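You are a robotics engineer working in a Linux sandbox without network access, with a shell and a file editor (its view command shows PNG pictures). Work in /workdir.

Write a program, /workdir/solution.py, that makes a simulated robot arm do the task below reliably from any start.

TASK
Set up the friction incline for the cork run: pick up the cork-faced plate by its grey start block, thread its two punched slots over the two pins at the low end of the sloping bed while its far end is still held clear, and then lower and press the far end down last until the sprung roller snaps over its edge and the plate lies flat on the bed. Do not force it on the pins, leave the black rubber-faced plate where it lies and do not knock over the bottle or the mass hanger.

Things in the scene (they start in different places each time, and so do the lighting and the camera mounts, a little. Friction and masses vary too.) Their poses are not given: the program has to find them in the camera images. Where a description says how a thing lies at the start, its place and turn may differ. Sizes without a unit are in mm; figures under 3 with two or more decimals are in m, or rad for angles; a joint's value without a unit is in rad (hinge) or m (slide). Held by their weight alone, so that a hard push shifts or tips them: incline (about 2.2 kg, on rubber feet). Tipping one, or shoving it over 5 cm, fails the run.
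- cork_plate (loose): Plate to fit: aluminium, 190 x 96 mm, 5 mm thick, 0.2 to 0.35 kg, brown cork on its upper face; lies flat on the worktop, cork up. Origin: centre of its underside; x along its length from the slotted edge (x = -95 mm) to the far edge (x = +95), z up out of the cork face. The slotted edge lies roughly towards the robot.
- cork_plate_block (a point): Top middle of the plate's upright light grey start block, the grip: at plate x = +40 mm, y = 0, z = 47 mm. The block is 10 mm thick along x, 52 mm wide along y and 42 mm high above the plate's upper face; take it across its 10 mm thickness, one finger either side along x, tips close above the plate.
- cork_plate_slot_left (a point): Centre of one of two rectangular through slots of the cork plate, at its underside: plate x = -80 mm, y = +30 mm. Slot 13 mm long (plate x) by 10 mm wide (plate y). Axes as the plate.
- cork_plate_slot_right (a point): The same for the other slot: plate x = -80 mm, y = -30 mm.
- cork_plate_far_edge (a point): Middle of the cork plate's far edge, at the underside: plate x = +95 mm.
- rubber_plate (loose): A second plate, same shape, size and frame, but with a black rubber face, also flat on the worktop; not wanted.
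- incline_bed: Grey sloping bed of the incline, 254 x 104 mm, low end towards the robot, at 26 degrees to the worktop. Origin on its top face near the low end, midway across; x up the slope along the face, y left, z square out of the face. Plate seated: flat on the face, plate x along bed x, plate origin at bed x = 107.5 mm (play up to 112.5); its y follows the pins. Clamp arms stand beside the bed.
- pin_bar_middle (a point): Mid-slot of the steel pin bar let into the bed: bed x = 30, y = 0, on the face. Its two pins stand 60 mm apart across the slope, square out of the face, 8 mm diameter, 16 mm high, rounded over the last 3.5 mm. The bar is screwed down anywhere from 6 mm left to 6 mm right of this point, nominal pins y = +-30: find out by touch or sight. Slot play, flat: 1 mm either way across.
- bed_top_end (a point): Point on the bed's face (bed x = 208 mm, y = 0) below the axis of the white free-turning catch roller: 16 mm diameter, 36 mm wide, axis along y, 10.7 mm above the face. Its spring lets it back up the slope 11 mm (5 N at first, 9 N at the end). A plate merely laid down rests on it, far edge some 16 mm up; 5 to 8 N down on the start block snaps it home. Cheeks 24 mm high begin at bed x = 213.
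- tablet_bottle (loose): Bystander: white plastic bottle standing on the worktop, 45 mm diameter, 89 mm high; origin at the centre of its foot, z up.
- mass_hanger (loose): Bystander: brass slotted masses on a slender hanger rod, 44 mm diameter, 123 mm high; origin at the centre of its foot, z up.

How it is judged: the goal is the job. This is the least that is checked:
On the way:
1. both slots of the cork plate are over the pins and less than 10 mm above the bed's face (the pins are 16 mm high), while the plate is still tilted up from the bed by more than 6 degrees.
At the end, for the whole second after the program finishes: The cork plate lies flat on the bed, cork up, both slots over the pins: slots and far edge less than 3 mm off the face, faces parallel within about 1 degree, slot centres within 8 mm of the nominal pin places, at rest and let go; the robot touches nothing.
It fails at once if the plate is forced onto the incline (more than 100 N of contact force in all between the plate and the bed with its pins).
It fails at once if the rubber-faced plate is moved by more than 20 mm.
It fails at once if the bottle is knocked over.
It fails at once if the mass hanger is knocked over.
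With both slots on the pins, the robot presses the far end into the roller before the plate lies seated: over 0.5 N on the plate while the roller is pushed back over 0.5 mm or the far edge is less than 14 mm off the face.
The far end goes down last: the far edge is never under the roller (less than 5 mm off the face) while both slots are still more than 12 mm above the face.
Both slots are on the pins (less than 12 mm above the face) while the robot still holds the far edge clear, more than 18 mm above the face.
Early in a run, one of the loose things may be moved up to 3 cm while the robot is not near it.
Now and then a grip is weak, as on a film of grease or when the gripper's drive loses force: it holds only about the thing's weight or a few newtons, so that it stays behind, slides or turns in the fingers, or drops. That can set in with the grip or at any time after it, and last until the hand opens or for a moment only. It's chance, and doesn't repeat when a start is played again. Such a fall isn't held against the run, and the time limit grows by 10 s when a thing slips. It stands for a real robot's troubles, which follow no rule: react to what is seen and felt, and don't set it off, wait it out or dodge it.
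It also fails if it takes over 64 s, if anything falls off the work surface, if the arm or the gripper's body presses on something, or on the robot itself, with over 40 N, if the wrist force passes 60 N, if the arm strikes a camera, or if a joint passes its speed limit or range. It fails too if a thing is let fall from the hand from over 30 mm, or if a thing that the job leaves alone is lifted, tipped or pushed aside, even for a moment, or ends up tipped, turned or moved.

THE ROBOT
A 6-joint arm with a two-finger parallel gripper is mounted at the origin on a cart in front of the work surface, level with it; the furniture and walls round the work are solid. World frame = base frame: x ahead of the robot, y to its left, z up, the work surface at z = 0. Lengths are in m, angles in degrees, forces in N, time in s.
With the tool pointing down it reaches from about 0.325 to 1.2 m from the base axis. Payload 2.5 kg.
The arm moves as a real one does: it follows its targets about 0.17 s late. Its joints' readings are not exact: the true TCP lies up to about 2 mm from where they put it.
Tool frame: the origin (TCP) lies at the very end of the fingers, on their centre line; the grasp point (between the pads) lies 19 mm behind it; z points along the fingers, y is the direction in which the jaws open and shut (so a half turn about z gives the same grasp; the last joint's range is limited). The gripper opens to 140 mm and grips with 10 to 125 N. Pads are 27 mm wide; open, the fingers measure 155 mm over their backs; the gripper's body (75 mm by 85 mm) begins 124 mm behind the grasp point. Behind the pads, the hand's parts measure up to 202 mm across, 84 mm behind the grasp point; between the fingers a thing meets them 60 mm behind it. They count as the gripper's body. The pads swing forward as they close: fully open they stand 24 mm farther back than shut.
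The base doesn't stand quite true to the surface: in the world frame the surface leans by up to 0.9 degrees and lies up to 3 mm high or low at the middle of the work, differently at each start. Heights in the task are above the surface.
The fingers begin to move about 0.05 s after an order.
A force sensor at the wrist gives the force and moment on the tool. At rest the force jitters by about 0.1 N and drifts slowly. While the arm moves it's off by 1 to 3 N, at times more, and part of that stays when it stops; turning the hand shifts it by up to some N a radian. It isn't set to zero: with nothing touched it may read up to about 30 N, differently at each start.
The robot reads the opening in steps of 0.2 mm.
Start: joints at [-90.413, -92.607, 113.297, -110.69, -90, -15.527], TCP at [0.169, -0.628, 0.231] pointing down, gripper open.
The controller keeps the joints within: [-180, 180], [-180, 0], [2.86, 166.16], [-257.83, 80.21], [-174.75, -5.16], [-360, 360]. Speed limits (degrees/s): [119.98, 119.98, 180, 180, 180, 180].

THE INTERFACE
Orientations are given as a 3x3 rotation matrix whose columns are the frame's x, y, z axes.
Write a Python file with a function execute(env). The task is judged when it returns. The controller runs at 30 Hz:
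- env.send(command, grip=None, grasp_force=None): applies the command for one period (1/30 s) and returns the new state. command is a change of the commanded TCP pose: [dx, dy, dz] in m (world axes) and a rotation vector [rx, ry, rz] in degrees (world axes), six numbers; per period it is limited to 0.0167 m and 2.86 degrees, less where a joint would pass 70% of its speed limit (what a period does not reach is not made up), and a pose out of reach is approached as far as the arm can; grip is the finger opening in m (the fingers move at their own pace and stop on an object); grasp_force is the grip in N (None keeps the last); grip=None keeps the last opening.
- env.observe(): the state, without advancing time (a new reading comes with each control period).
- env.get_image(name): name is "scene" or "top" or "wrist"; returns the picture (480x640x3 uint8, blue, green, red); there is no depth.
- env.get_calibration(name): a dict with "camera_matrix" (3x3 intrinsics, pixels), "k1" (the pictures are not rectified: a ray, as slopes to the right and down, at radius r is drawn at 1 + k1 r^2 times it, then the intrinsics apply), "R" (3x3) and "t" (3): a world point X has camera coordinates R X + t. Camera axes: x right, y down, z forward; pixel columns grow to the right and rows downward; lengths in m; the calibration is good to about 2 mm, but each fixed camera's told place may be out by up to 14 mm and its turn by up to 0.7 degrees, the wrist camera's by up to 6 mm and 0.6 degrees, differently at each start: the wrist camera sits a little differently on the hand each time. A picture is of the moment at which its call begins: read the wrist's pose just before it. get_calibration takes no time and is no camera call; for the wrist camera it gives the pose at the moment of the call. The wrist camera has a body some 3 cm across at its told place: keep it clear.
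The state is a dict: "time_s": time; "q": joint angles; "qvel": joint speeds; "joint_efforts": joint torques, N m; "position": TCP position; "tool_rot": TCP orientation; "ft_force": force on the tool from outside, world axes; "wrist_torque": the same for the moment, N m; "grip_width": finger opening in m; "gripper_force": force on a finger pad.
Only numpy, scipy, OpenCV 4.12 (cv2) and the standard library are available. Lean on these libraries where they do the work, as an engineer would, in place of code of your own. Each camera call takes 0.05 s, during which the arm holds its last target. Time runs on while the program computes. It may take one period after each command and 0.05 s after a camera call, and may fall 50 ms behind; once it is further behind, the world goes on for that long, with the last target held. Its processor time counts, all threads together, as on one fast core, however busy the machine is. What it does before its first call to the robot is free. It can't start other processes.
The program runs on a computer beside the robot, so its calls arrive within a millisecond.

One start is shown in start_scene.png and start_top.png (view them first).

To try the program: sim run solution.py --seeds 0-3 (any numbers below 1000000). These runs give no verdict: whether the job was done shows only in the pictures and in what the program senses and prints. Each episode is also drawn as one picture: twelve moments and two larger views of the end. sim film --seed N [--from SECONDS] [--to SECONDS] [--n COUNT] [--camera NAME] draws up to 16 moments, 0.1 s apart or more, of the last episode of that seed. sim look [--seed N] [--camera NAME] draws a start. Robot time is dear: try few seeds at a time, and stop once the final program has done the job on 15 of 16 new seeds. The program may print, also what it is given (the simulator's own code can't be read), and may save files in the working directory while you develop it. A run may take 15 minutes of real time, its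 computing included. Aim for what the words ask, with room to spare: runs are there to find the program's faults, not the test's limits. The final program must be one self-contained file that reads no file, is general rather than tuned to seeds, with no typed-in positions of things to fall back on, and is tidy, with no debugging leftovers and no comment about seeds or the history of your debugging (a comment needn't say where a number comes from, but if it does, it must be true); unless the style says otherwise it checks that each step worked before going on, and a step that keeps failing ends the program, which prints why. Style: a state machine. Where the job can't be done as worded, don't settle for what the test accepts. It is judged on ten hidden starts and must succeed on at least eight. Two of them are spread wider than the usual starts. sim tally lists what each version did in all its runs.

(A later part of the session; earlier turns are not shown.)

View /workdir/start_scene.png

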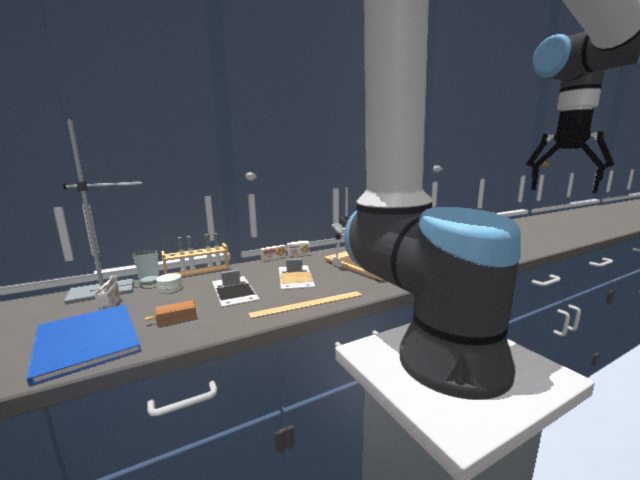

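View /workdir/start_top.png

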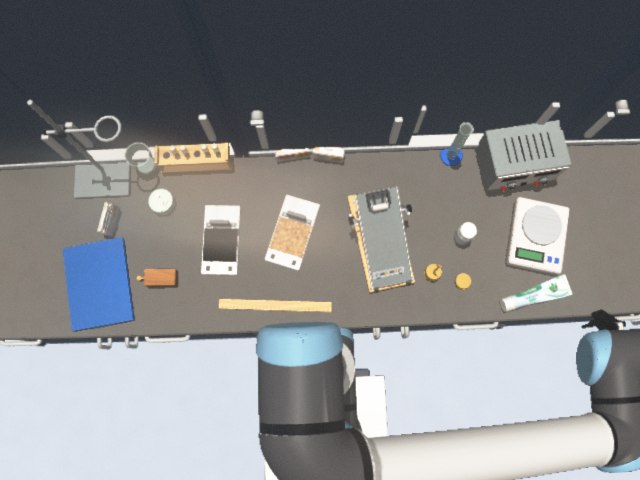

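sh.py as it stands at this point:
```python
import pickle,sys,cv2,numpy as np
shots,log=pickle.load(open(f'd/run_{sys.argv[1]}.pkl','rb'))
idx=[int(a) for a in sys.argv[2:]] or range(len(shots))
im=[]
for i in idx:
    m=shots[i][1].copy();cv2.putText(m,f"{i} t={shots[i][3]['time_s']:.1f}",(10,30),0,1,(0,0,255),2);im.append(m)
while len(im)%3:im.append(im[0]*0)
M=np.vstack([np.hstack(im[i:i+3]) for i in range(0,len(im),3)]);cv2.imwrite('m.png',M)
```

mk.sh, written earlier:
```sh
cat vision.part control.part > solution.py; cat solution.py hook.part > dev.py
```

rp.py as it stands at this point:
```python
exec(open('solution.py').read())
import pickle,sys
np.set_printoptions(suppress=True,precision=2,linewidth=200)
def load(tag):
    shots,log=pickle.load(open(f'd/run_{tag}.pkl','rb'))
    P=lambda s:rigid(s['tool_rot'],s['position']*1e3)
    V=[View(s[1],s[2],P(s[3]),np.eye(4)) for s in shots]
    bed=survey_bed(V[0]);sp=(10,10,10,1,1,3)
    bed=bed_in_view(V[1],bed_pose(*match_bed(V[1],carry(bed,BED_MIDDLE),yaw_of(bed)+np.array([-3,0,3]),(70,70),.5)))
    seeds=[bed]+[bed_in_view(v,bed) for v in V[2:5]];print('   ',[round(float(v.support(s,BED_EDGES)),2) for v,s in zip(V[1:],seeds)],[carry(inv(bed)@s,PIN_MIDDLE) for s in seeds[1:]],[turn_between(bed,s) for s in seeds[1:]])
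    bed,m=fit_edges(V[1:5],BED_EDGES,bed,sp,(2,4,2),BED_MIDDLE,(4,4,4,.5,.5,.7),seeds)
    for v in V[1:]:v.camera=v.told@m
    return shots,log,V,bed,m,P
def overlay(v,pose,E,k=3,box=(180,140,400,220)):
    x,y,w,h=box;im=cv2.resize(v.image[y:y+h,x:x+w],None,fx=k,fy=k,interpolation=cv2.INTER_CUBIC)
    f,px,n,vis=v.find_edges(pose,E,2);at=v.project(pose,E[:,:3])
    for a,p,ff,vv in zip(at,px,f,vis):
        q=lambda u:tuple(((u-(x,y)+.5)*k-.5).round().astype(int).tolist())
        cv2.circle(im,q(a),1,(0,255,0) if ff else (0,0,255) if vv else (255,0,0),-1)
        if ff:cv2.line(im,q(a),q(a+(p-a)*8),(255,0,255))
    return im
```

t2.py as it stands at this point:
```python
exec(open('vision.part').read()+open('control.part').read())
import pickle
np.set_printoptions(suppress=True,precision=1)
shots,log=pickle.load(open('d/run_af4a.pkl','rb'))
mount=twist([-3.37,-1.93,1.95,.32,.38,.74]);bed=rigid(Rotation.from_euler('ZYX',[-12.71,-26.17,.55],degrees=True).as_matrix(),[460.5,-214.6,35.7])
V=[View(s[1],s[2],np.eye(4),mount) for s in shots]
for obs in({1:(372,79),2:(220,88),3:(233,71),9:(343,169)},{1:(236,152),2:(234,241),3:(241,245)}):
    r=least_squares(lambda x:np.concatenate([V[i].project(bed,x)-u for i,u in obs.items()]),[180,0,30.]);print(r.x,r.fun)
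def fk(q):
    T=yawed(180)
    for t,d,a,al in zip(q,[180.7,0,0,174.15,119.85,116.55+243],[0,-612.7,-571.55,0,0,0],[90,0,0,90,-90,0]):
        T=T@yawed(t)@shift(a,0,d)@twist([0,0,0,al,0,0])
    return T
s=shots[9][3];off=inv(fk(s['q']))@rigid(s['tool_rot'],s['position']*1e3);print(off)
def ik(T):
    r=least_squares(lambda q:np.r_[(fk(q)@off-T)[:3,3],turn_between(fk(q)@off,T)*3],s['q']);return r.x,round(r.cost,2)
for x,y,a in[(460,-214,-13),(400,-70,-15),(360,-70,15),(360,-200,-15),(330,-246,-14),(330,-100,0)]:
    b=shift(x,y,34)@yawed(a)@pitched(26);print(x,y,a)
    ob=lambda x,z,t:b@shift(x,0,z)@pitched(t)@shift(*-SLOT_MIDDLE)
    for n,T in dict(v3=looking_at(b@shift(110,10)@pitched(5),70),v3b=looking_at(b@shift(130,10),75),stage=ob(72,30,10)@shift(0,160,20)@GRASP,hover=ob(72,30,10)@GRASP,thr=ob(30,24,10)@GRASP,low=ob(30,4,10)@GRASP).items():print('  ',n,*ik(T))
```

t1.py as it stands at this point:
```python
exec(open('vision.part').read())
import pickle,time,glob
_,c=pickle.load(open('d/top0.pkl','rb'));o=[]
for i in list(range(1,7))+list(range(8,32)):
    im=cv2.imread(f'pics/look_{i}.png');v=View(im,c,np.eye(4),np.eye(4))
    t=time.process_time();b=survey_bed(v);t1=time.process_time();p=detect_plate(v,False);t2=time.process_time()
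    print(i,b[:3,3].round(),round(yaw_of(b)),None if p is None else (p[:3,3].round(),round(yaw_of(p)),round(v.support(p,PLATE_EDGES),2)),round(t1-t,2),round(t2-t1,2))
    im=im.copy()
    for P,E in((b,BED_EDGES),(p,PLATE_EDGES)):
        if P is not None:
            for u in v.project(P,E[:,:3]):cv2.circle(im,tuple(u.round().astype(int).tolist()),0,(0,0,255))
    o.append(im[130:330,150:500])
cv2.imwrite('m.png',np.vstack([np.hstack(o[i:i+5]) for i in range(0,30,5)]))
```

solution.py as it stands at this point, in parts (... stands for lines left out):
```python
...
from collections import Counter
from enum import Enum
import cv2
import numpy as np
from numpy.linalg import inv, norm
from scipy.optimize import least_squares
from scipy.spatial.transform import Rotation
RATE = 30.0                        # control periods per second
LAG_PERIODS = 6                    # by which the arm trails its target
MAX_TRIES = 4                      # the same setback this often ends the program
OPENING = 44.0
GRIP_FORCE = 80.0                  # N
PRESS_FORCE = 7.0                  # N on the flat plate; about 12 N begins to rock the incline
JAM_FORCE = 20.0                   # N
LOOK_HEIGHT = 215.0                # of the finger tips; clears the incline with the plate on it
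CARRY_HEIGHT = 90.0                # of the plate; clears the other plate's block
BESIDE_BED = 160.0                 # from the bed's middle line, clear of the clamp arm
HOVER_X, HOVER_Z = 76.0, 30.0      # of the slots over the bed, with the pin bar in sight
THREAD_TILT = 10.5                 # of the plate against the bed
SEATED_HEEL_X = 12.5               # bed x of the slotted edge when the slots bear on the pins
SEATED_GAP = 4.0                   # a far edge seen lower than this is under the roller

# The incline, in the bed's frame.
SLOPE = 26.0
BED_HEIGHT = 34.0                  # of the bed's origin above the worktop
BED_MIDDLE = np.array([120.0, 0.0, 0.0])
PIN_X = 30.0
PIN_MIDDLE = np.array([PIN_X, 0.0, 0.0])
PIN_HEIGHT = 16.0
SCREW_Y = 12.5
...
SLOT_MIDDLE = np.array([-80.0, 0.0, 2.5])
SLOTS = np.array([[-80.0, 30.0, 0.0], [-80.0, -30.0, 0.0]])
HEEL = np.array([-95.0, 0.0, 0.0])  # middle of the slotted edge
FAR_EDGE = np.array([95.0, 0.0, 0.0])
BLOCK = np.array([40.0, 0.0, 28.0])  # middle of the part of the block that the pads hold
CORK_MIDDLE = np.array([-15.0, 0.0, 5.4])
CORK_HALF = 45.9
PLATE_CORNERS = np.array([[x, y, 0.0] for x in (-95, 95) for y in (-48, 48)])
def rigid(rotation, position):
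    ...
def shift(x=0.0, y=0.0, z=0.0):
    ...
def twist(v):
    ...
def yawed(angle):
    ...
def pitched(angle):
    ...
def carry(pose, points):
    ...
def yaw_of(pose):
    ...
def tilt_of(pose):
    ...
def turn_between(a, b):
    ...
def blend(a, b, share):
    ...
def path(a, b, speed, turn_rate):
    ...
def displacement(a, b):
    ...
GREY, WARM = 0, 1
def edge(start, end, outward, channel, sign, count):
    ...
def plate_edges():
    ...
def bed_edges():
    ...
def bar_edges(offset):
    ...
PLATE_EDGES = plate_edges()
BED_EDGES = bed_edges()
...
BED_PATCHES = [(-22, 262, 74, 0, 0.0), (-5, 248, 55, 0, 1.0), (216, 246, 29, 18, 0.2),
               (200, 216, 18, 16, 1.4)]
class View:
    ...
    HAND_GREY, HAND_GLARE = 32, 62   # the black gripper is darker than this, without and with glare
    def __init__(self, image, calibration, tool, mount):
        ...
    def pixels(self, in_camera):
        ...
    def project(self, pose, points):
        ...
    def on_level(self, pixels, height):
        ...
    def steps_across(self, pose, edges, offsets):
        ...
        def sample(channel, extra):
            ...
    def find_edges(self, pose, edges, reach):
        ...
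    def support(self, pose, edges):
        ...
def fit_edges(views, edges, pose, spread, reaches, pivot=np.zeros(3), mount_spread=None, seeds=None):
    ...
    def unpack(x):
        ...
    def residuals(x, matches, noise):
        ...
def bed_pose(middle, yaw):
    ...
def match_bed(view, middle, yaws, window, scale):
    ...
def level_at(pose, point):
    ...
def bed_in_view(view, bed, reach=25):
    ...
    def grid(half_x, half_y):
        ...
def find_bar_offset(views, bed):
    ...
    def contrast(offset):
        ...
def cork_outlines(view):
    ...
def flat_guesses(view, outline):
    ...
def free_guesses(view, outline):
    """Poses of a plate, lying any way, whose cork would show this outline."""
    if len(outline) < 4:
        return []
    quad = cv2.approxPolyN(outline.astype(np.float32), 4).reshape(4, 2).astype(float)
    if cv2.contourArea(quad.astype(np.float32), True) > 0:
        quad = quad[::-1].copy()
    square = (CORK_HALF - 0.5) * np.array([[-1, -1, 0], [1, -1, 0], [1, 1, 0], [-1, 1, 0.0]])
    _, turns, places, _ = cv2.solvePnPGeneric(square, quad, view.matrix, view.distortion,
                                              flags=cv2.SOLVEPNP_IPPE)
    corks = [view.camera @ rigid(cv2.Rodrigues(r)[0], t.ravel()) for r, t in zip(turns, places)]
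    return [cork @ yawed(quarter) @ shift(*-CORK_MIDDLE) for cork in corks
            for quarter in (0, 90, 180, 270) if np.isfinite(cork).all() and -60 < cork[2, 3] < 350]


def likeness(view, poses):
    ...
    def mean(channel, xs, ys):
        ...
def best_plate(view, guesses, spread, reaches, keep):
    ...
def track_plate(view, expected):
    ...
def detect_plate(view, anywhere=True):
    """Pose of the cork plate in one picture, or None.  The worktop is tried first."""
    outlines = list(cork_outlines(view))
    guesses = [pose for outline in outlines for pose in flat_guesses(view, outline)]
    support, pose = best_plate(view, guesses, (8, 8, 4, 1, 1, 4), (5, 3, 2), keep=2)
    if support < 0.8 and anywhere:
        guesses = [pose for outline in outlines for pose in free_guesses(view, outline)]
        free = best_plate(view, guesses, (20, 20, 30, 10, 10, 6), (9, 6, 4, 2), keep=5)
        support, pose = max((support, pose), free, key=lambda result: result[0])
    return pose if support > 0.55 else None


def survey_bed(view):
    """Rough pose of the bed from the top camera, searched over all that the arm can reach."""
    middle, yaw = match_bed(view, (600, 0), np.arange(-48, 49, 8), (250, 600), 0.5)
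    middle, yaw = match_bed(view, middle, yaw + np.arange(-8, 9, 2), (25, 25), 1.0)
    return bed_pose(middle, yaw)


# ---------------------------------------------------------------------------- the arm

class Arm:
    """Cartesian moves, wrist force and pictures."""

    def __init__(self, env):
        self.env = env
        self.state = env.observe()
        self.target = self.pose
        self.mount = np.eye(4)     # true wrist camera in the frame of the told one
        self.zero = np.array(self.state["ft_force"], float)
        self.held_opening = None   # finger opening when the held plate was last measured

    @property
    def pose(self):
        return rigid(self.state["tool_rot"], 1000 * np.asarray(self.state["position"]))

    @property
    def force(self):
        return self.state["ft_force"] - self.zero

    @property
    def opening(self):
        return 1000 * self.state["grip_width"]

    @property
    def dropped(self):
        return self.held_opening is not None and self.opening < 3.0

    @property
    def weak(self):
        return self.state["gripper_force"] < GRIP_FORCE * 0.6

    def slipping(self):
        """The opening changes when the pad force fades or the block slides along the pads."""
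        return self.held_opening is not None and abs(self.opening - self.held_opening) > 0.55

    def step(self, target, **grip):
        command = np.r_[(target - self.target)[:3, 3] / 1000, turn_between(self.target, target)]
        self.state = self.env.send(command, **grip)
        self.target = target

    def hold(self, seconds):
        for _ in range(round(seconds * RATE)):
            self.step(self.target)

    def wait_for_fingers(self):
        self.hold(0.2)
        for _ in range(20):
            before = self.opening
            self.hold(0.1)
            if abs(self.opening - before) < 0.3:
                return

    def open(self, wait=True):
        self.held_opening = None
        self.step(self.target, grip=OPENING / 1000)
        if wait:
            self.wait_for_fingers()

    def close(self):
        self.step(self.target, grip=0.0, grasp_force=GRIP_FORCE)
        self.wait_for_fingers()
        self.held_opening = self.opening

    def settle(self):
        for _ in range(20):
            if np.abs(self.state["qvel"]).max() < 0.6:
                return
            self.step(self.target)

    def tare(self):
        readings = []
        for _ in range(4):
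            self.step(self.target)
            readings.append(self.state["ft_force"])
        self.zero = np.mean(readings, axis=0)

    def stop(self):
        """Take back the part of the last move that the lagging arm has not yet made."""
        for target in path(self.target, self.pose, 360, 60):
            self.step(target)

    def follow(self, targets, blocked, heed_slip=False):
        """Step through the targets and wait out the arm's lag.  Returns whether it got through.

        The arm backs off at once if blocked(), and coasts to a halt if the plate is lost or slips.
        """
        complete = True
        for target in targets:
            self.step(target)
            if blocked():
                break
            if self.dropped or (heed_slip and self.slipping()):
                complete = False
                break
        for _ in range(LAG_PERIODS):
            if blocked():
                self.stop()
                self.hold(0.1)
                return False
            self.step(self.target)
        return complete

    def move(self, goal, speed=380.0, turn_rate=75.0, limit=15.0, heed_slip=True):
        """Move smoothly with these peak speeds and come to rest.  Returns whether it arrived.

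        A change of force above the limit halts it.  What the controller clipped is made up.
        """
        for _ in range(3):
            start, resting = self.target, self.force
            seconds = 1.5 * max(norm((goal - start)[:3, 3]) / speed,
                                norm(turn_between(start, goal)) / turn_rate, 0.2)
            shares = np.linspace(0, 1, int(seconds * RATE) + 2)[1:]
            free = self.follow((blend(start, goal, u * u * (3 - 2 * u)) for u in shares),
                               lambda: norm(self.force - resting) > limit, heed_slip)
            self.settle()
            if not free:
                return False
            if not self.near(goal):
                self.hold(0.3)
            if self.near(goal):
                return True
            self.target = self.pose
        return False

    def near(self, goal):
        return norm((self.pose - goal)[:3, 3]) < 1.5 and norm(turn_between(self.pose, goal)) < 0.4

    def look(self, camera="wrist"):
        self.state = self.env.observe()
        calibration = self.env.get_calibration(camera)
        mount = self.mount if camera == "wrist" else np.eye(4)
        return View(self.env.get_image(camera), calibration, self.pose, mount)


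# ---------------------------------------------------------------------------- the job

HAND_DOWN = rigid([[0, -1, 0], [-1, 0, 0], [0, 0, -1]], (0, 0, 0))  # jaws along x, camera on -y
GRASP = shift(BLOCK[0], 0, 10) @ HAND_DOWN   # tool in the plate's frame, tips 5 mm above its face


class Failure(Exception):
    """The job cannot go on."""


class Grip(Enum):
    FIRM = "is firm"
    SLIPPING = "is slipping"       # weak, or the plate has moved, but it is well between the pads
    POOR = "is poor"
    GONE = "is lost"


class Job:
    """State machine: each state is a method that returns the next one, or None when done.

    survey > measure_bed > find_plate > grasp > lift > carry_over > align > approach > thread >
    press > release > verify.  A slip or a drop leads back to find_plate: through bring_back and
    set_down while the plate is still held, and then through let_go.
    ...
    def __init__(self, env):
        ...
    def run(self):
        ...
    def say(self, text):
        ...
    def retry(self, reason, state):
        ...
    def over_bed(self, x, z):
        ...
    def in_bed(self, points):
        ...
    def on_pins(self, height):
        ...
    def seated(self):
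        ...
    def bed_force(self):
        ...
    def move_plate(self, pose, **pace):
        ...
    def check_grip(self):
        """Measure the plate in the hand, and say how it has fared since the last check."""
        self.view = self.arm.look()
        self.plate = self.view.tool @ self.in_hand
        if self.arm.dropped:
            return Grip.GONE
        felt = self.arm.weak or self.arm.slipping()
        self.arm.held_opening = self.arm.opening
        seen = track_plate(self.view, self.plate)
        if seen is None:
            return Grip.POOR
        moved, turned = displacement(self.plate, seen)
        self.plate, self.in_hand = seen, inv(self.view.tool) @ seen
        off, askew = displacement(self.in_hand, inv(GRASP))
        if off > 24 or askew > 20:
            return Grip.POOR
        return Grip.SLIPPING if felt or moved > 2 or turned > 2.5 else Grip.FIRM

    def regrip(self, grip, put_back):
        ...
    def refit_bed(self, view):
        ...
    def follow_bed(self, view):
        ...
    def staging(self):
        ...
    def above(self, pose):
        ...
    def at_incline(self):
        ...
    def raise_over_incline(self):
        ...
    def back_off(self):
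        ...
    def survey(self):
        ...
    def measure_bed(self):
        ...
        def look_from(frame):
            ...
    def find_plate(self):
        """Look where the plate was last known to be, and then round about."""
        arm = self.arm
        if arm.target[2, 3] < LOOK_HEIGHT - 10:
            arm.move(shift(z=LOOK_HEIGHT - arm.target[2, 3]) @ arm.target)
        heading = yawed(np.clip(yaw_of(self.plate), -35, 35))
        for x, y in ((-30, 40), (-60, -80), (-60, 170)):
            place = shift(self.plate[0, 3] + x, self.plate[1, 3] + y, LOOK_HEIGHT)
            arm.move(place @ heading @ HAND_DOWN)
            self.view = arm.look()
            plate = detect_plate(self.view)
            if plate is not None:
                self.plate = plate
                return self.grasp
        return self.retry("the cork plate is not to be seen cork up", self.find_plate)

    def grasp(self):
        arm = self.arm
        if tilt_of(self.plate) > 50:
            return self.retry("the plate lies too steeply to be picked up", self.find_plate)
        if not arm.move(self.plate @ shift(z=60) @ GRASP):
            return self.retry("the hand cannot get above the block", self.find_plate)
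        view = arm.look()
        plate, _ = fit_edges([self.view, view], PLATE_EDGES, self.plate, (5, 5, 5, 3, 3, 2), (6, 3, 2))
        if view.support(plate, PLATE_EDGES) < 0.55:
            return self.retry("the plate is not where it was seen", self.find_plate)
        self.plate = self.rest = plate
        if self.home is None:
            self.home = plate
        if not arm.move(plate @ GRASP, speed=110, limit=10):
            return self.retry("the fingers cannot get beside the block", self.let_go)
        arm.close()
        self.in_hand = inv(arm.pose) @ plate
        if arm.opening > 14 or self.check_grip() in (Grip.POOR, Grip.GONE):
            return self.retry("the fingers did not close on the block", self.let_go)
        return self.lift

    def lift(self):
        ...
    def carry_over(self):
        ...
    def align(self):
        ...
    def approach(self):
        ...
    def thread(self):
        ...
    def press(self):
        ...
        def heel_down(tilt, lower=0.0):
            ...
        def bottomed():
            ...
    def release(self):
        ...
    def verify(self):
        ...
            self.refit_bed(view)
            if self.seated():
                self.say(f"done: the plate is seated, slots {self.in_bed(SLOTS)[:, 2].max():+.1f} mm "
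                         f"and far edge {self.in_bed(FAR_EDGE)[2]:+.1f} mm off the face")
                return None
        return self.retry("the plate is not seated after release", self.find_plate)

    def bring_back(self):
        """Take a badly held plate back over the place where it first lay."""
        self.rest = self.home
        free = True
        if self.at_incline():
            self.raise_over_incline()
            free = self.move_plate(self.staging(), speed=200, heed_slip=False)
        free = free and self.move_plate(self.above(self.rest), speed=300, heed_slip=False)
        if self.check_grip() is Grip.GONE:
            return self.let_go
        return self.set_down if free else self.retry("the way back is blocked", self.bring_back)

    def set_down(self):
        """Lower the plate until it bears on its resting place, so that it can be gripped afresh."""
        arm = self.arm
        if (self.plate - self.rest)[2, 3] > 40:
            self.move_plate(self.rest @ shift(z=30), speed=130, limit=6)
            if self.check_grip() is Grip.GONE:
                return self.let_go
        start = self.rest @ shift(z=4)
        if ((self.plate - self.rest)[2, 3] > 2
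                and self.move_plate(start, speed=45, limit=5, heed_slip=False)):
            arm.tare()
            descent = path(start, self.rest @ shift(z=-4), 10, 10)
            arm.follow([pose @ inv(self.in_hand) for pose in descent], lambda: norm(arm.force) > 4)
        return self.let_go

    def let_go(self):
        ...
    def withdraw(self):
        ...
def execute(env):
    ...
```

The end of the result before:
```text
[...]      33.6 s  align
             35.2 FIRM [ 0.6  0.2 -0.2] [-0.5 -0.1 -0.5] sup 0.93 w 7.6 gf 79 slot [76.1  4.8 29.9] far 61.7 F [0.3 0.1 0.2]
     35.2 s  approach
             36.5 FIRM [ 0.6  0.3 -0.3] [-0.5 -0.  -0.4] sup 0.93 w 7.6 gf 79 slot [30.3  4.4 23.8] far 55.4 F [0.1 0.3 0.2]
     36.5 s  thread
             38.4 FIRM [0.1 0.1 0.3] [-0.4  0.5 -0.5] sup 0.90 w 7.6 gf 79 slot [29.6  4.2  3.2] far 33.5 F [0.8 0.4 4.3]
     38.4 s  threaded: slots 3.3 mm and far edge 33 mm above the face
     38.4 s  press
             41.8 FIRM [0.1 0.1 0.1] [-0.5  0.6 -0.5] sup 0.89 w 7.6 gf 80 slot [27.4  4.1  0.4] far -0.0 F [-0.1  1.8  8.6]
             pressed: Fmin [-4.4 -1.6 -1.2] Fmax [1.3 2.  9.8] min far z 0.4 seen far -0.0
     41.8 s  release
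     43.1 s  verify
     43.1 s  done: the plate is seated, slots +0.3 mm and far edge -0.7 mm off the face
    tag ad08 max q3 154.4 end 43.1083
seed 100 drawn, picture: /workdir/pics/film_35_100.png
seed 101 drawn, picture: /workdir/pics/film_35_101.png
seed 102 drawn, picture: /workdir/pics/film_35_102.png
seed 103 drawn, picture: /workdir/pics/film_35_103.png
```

```bash
cd /workdir; cat > t10.py <<'E'
exec(open('rp.py').read())
tags='f46a d90f 9926 06c2 ad08 ad43 c385 821c 94da 1775 3fb3 ad83'.split();D=[]
P=lambda s:rigid(s['tool_rot'],s['position']*1e3)
for tag in tags:
    shots,log=pickle.load(open(f'd/run_{tag}.pkl','rb'));V=[View(s[1],s[2],P(s[3]),np.eye(4)) for s in shots[:9]]
    if not 7<shots[7][3]['grip_width']*1e3<8.5:continue
    bed=survey_bed(V[0]);bed=bed_in_view(V[1],bed_pose(*match_bed(V[1],carry(bed,BED_MIDDLE),yaw_of(bed)+np.array([-3,0,3]),(70,70),.5)))
    D.append((tag,V,bed,[bed]+[bed_in_view(v,bed) for v in V[2:5]]))
for sp in[(4,4,4,.5,.5,.7),(4,4,4,.3,.3,.15),(3,3,3,.15,.15,.07),(2,2,2,.1,.1,.04),(1,1,1,.05,.05,.02)]:
    R=[]
    for tag,V,bed,seeds in D:
        for v in V:v.camera=v.told
        b,m=fit_edges(V[1:5],BED_EDGES,bed,(10,10,10,1,1,3),(2,4,2),BED_MIDDLE,sp,seeds)
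        for v in V[1:]:v.camera=v.told@m
        p=detect_plate(V[5]);p2=fit_edges([V[6]],PLATE_EDGES,p,(5,5,5,3,3,2),(6,3,2))[0]
        q=track_plate(V[7],V[7].tool@inv(GRASP));d=GRASP@inv(V[7].tool)@q
        R.append(np.r_[carry(d,BLOCK)[0]-40,turn_between(np.eye(4),d)[1:],(p2-p)[:3,3],turn_between(np.eye(4),m)[2],min(v.support(b,BED_EDGES) for v in V[1:5])])
    R=np.array(R);print(sp,len(R),'\n mean',R.mean(0),'\n std ',R.std(0),'\n max ',abs(R).max(0),R[:,-1].min())
E
python3 t10.py; python3 sh.py 9926 -1 -5 -9 -12 -13 -14
```

View /workdir/pics/film_35_101.png

```text
(4, 4, 4, 0.5, 0.5, 0.7) 12 
 mean [ 0.76  0.19 -0.46  0.14 -0.2  -0.25  0.56  0.96] 
 std  [0.76 0.14 0.42 0.46 0.43 0.39 0.57 0.02] 
 max  [3.11 0.43 1.73 1.2  0.92 0.87 2.24 0.99] 0.9361702127659575
(4, 4, 4, 0.3, 0.3, 0.15) 12 
 mean [ 0.3   0.16 -0.15 -0.2  -0.13 -0.4   0.26  0.96] 
 std  [0.29 0.14 0.17 0.41 0.35 0.39 0.16 0.02] 
 max  [0.8  0.45 0.49 1.05 0.76 0.93 0.59 0.99] 0.9361702127659575
(3, 3, 3, 0.15, 0.15, 0.07) 12 
 mean [ 0.15  0.18 -0.01 -0.29 -0.23 -0.4   0.12  0.97] 
 std  [0.48 0.18 0.25 0.55 0.27 0.4  0.07 0.02] 
 max  [0.89 0.56 0.45 1.47 0.67 1.01 0.26 0.99] 0.9361702127659575
(2, 2, 2, 0.1, 0.1, 0.04) 12 
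 mean [ 0.09  0.19  0.05 -0.31 -0.43 -0.34  0.06  0.96] 
 std  [0.59 0.22 0.27 0.61 0.23 0.41 0.04 0.02] 
 max  [1.01 0.63 0.56 1.66 0.83 1.05 0.14 0.99] 0.9256756756756757
(1, 1, 1, 0.05, 0.05, 0.02) 12 
 mean [ 0.06  0.24  0.1  -0.29 -0.88 -0.17  0.02  0.94] 
 std  [0.71 0.26 0.28 0.65 0.39 0.44 0.01 0.06] 
 max  [1.16 0.76 0.62 1.78 1.77 1.01 0.05 0.99] 0.7702702702702703
```

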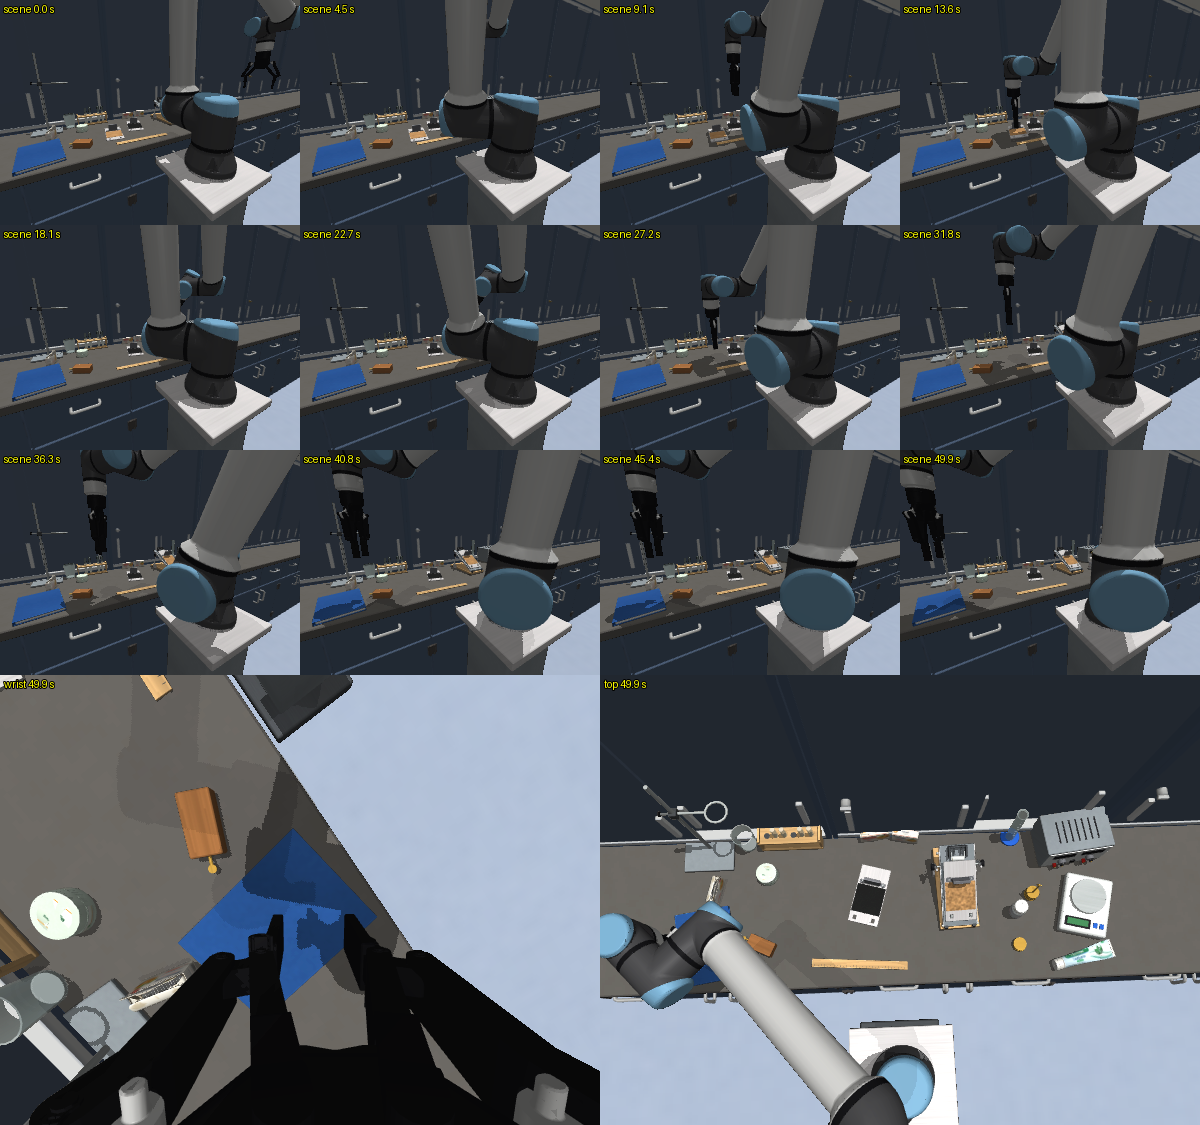

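```bash
cd /workdir; python3 - <<'E'
c=open('control.part').read()
def rep(a,b):
    global c
    assert c.count(a)>=1,a
    c=c.replace(a,b)
rep("(4, 4, 4, 0.5, 0.5, 0.7)","(4, 4, 4, 0.3, 0.3, 0.15)")
rep('''        if seen is None:
            return Grip.POOR
''','''        if seen is None:
            return Grip.GONE if self.arm.weak else Grip.POOR
''')
a=c.index('        """Look where the plate was last known');b=c.index('    def grasp')
c=c[:a]+'''        """Look where the plate was last known to be, and then wherever it may have fallen."""
        arm = self.arm
        if arm.target[2, 3] < LOOK_HEIGHT - 10:
            arm.move(shift(z=LOOK_HEIGHT - arm.target[2, 3]) @ arm.target)
        frames = [level_at(self.plate, np.zeros(3))]
        if self.home is not None:
            incline = level_at(self.bed, PIN_MIDDLE) @ shift(50)
            frames += [incline, incline @ shift(y=BESIDE_BED), self.home]
        for frame in frames:
            heading = yawed(np.clip(yaw_of(frame), -35, 35))
            arm.move(shift(frame[0, 3] - 30, frame[1, 3] + 40, LOOK_HEIGHT) @ heading @ HAND_DOWN)
            self.view = arm.look()
            plate = detect_plate(self.view)
            if plate is not None:
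                self.plate = plate
                return self.grasp
        return self.retry("the cork plate is nowhere to be seen lying cork up", self.find_plate)

'''+c[b:]
rep('''        if tilt_of(self.plate) > 50:
            return self.retry("the plate lies too steeply to be picked up", self.find_plate)
''','')
rep('''    def bring_back(self):
        """Take a badly held plate back over the place where it first lay."""
        self.rest = self.home
        free = True
        if self.at_incline():
            self.raise_over_incline()
            free = self.move_plate(self.staging(), speed=200, heed_slip=False)
''','''    def bring_back(self):
        """Take a badly held plate back over the place where it first lay, unless it is on the bed."""
        x, y, _ = self.in_bed(np.zeros(3))
        if 90 < x < 190 and abs(y) < 25 and self.in_bed(SLOTS)[:, 2].min() < PIN_HEIGHT + 4:
            return self.lay_on_bed
        self.rest = self.home
        free = True
        if self.at_incline():
            before = self.in_hand
            self.raise_over_incline()
            if self.check_grip() is Grip.GONE or displacement(before, self.in_hand)[0] > 8:
                return self.let_go   # it stays behind, so it has something to rest on
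            free = self.move_plate(self.staging(), speed=200, heed_slip=False)
''')
rep('''    def set_down(self):''','''    def lay_on_bed(self):
        """Lower the plate until it bears on the bed or the pins, to grip it afresh there."""
        arm = self.arm
        gap = np.clip(self.in_bed(PLATE_CORNERS)[:, 2].min(), 0.0, PIN_HEIGHT)
        arm.tare()
        arm.follow(path(arm.target, shift(*-gap * self.bed[:3, 2]) @ arm.target, 15, 10),
                   lambda: norm(arm.force) > 3)
        return self.let_go

    def set_down(self):''')
rep('''A slip or a drop leads back to find_plate: through bring_back and
    set_down while the plate is still held, and then through let_go.''','''A slip or a drop leads through let_go back to find_plate; a plate
    that is still held is first put down, by bring_back and then set_down or lay_on_bed.''')
open('control.part','w').write(c)
v=open('vision.part').read()
a=v.index('    if support < 0.8 and anywhere:');b=v.index('def survey_bed')
v=v[:a]+'''    if support < 0.85 and anywhere:
        guesses = [pose for outline in outlines for pose in free_guesses(view, outline)]
        free = best_plate(view, guesses, (20, 20, 30, 10, 10, 6), (9, 6, 4, 2), keep=5)
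        support, pose = max((support, pose), free, key=lambda result: result[0])
    return pose if support > 0.68 and tilt_of(pose) < MAX_GRASP_TILT else None


'''+v[b:]
v=v.replace('''for quarter in (0, 90, 180, 270) if np.isfinite(cork).all() and -60 < cork[2, 3] < 350]''','''for quarter in (0, 90, 180, 270) if -60 < cork[2, 3] < 250 and tilt_of(cork) < 60]''')
v=v.replace("THREAD_TILT = 10.5","MAX_GRASP_TILT = 50.0              # of a fallen plate that can still be picked up\nTHREAD_TILT = 10.5")
open('vision.part','w').write(v)
E
sh mk.sh
cat > t11.py <<'E'
exec(open('rp.py').read())
import glob
P=lambda s:rigid(s['tool_rot'],s['position']*1e3)
for f in sorted(glob.glob('d/run_????.pkl')):
    shots,log=pickle.load(open(f,'rb'));o=[]
    for s in shots:
        if s[3]['grip_width']>.03 and abs(s[3]['position'][2]-.215)<.001 or s[0]=='top':
            v=View(s[1],s[2],P(s[3]),np.eye(4));p=detect_plate(v,s[0]!='top')
            o.append('-' if p is None else f"{v.support(p,PLATE_EDGES):.2f}/{tilt_of(p):.0f}")
    print(f,*o)
E
python3 t11.py
cat dev.py inject.part > inj.py; cat >> inj.py <<'E'
PLAN={'9926':('thread',.7,'loose'),'06c2':('approach',.4,'loose'),'ad08':('align',.8,'loose')}
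E
sim run inj.py --seeds 101-103 | awk '/^seed/{p=0} /INJECT/{p=1} p||/^seed|peaks/' | grep -v 'bed seen'
```

```text
d/run_06c2.pkl 0.99/2 1.00/0 1.00/1 - - - - - - - - - - - - -
d/run_1775.pkl 1.00/2 1.00/1 1.00/3
d/run_3eb1.pkl 1.00/1 1.00/1
d/run_3fb3.pkl 1.00/1 1.00/0 1.00/0 1.00/0
d/run_821c.pkl 1.00/0 1.00/0
d/run_871b.pkl 1.00/1 1.00/0
d/run_94da.pkl 1.00/2 1.00/1 0.90/18
d/run_9926.pkl 1.00/1 1.00/1 - - - - - - - - - - - - - -
d/run_ad08.pkl 1.00/1 1.00/1 1.00/1
d/run_ad43.pkl 1.00/0 1.00/1
d/run_ad83.pkl 1.00/1 1.00/1 1.00/0 1.00/0
d/run_b5e6.pkl 1.00/1 - 1.00/0
d/run_be4a.pkl 1.00/1 - - 1.00/0
d/run_c385.pkl 1.00/0 1.00/0
d/run_d90f.pkl 1.00/0 1.00/0
d/run_db45.pkl 1.00/0 1.00/1 1.00/0
d/run_f46a.pkl 1.00/1 1.00/0
seed 101: ran (40.27 s, 0.78 s of it while the program computed)
  peaks (forces smoothed over 0.04 s; joint_speed as a share of its limit): {'wrist_N': 9.91, 'joint_speed': 0.49}
    INJECT loose 19.475
             19.8 SLIPPING [ 1.1 -0.6 -8.1] [ 0.7  2.4 -0.4] sup 0.79 w 11.2 gf 2 slot [32.  -2.7 11.2] far 35.9 F [-3.7  0.2  5. ]
     20.7 s  setback: the slots did not go over the pins
     20.7 s  approach
             21.3 POOR [ -1.1  -1.2 -22.5] [ 2.   4.6 -0.8] sup 0.77 w 11.2 gf 0 slot [31.  -2.7 12.5] far 37.7 F [ 1.2 -0.   1.9]
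     21.3 s  setback: the grip is poor
     21.3 s  bring_back
     21.3 s  lay_on_bed
     22.4 s  let_go
     23.7 s  find_plate
     25.6 s  grasp
             28.4 FIRM [-0.3  0.4 -0.1] [-0.1  0.3  0. ] sup 0.97 w 7.6 gf 80 slot [27.3 -2.4  1.3] far 13.8 F [-1.5  0.7  3.6]
     28.4 s  lift
             29.1 FIRM [-0.1  0.4 -0. ] [-0.2  0.  -0. ] sup 0.94 w 7.6 gf 79 slot [25.8 -2.  20.6] far 33.9 F [-1.1  0.  -2. ]
     29.1 s  carry_over
             29.9 FIRM [-0.1  0.4  0.1] [-0.3  0.   0. ] sup 0.98 w 7.6 gf 79 slot [36.3 -2.1 41.4] far 54.6 F [-1.1  0.  -2. ]
     29.9 s  align
             30.7 FIRM [-0.1  0.3  0.3] [-0.4 -0.1 -0. ] sup 0.99 w 7.6 gf 79 slot [76.  -2.3 30. ] far 62.1 F [-1.1  0.1 -1.9]
     30.7 s  approach
             32.0 FIRM [-0.1  0.4 -0. ] [-0.3  0.   0. ] sup 0.98 w 7.6 gf 79 slot [30.4 -2.2 23.8] far 55.2 F [-1.3 -0.2 -2.1]
     32.0 s  thread
             33.9 FIRM [-0.5  0.3  0.5] [-0.2  0.6  0.1] sup 0.92 w 7.6 gf 79 slot [29.7 -2.7  3.1] far 33.2 F [1.  0.5 4.1]
     33.9 s  threaded: slots 3.1 mm and far edge 33 mm above the face
     33.9 s  press
             37.6 FIRM [-0.9  0.3  0.3] [-0.3  1.   0. ] sup 0.92 w 7.6 gf 79 slot [27.  -2.8 -0. ] far -1.4 F [-0.5  1.7  8.1]
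             pressed: Fmin [-4.7 -2.  -1.2] Fmax [0.9 1.8 9.6] min far z -0.5 seen far -1.4
     37.6 s  release
     38.9 s  verify
     38.9 s  done: the plate is seated, slots -0.4 mm and far edge -2.8 mm off the face
    tag 9926 max q3 151.0 end 38.9167
seed 102: ran (35.86 s, 0.68 s of it while the program computed)
  peaks (forces smoothed over 0.04 s; joint_speed as a share of its limit): {'wrist_N': 14.57, 'joint_speed': 0.46}
    INJECT loose 17.8917
             18.3 POOR [ -2.    0.9 -29. ] [0.2 2.7 0. ] sup 0.98 w 11.2 gf 0 slot [60.4  3.1  2.4] far 26.7 F [-0.9  0.1 -0.8]
     18.3 s  setback: the grip is poor
     18.3 s  bring_back
     18.3 s  lay_on_bed
     18.7 s  let_go
     20.0 s  find_plate
     21.1 s  grasp
             23.9 FIRM [ 0.7  0.3 -0.3] [-0.3 -0.1  0. ] sup 0.98 w 7.8 gf 79 slot [50.1  3.5  2. ] far 24.4 F [-1.6  0.4  6.2]
     23.9 s  lift
             24.8 FIRM [0.5 0.3 0. ] [-0.4  0.1  0.1] sup 0.95 w 7.8 gf 78 slot [46.9  3.4 22.2] far 43.8 F [-0.3 -0.1 -1.9]
     24.8 s  carry_over
             25.5 FIRM [ 0.3  0.4 -0.3] [-0.3  0.1  0.1] sup 0.91 w 7.8 gf 78 slot [56.1  3.6 41.3] far 62.9 F [-0.6 -0.  -1.9]
     25.5 s  align
             26.2 FIRM [0.5 0.3 0.1] [-0.5  0.   0. ] sup 0.93 w 7.8 gf 78 slot [76.   2.2 30.3] far 62.2 F [-0.5 -0.1 -1.8]
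     26.2 s  approach
             27.5 FIRM [0.4 0.4 0.1] [-0.4  0.   0.1] sup 0.94 w 7.8 gf 78 slot [30.3  2.2 23.9] far 55.7 F [-0.5  0.2 -1.8]
     27.5 s  thread
             29.6 FIRM [0.1 0.4 0.5] [-0.3  0.8  0. ] sup 0.91 w 7.8 gf 79 slot [29.8  2.3  2.5] far 31.9 F [1.1 0.3 3.9]
     29.6 s  threaded: slots 2.6 mm and far edge 32 mm above the face
     29.6 s  press
             33.2 FIRM [-0.1  0.4  0.2] [-0.1  0.9  0. ] sup 0.83 w 7.8 gf 80 slot [27.   2.3 -0.8] far -1.2 F [-2.1  1.4 12. ]
             pressed: Fmin [-4.8 -1.2 -1.7] Fmax [ 1.4  2.2 17.6] min far z -0.7 seen far -1.2
     33.2 s  release
     34.5 s  verify
     34.5 s  done: the plate is seated, slots -0.4 mm and far edge -1.6 mm off the face
    tag 06c2 max q3 153.7 end 34.5083
seed 103: ran (35.6 s, 0.98 s of it while the program computed)
  peaks (forces smoothed over 0.04 s; joint_speed as a share of its limit): {'wrist_N': 7.82, 'joint_speed': 0.46}
    INJECT loose 16.0833
             16.6 SLIPPING [ -0.4  -0.8 -15.5] [ 9.1 -5.5 -0.4] sup 0.76 w 11.2 gf 1 slot [78.8 44.1 12.5] far 59.8 F [-1.7  0.1  0.4]
     17.5 s  setback: the plate did not get to hover over the bed
     17.5 s  align
             18.4 GONE [ -0.4  -0.8 -15.5] [ 9.1 -5.5 -0.4] sup 0.16 w 11.2 gf 0 slot [76.5  4.4 30. ] far 62.0 F [ 0.  -0.1  0.2]
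     18.4 s  setback: the grip is lost
     18.4 s  let_go
     19.7 s  find_plate
     20.8 s  grasp
             23.7 FIRM [0.3 0.5 0.1] [-0.2 -0.  -0.4] sup 0.93 w 7.6 gf 79 slot [51.4 47.8 10.3] far 27.7 F [-2.3 -1.5  3.6]
     23.7 s  lift
             24.5 FIRM [0.4 0.5 0. ] [-0.3  0.1 -0.4] sup 0.90 w 7.6 gf 79 slot [48.8 44.6 29.8] far 46.8 F [-1.3 -0.2 -2.4]
     24.5 s  carry_over
             25.2 FIRM [ 0.3  0.5 -0.1] [-0.4 -0.  -0.4] sup 0.85 w 7.6 gf 79 slot [58.5 44.9 49.2] far 66.4 F [-1.5 -0.1 -2.1]
     25.2 s  align
             26.2 FIRM [0.3 0.6 0.2] [-0.5 -0.  -0.4] sup 0.94 w 7.6 gf 79 slot [76.1  4.5 30. ] far 61.9 F [-1.2  0.1 -2.2]
     26.2 s  approach
             27.5 FIRM [ 0.3  0.7 -0.1] [-0.5  0.1 -0.3] sup 0.93 w 7.6 gf 79 slot [30.3  4.5 23.8] far 55.2 F [-1.5  0.1 -2.3]
     27.5 s  thread
             29.5 FIRM [-0.2  0.6  0.4] [-0.6  0.6 -0.4] sup 0.88 w 7.6 gf 79 slot [29.7  4.3  3.1] far 33.5 F [0.8 0.1 4. ]
     29.5 s  threaded: slots 3.1 mm and far edge 34 mm above the face
     29.5 s  press
             32.8 FIRM [-0.2  0.5  0.3] [-0.8  0.7 -0.4] sup 0.87 w 7.6 gf 79 slot [27.3  4.2  0.3] far 0.0 F [-0.4  1.6  8.7]
             pressed: Fmin [-4.1 -1.6 -1.2] Fmax [ 1.4  1.9 10.1] min far z 0.2 seen far 0.0
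     32.8 s  release
     34.2 s  verify
     34.2 s  done: the plate is seated, slots +0.2 mm and far edge -0.5 mm off the face
    tag ad08 max q3 154.1 end 34.1833
seed 101 drawn, picture: /workdir/pics/film_38_101.png
seed 102 drawn, picture: /workdir/pics/film_38_102.png
seed 103 drawn, picture: /workdir/pics/film_38_103.png
```

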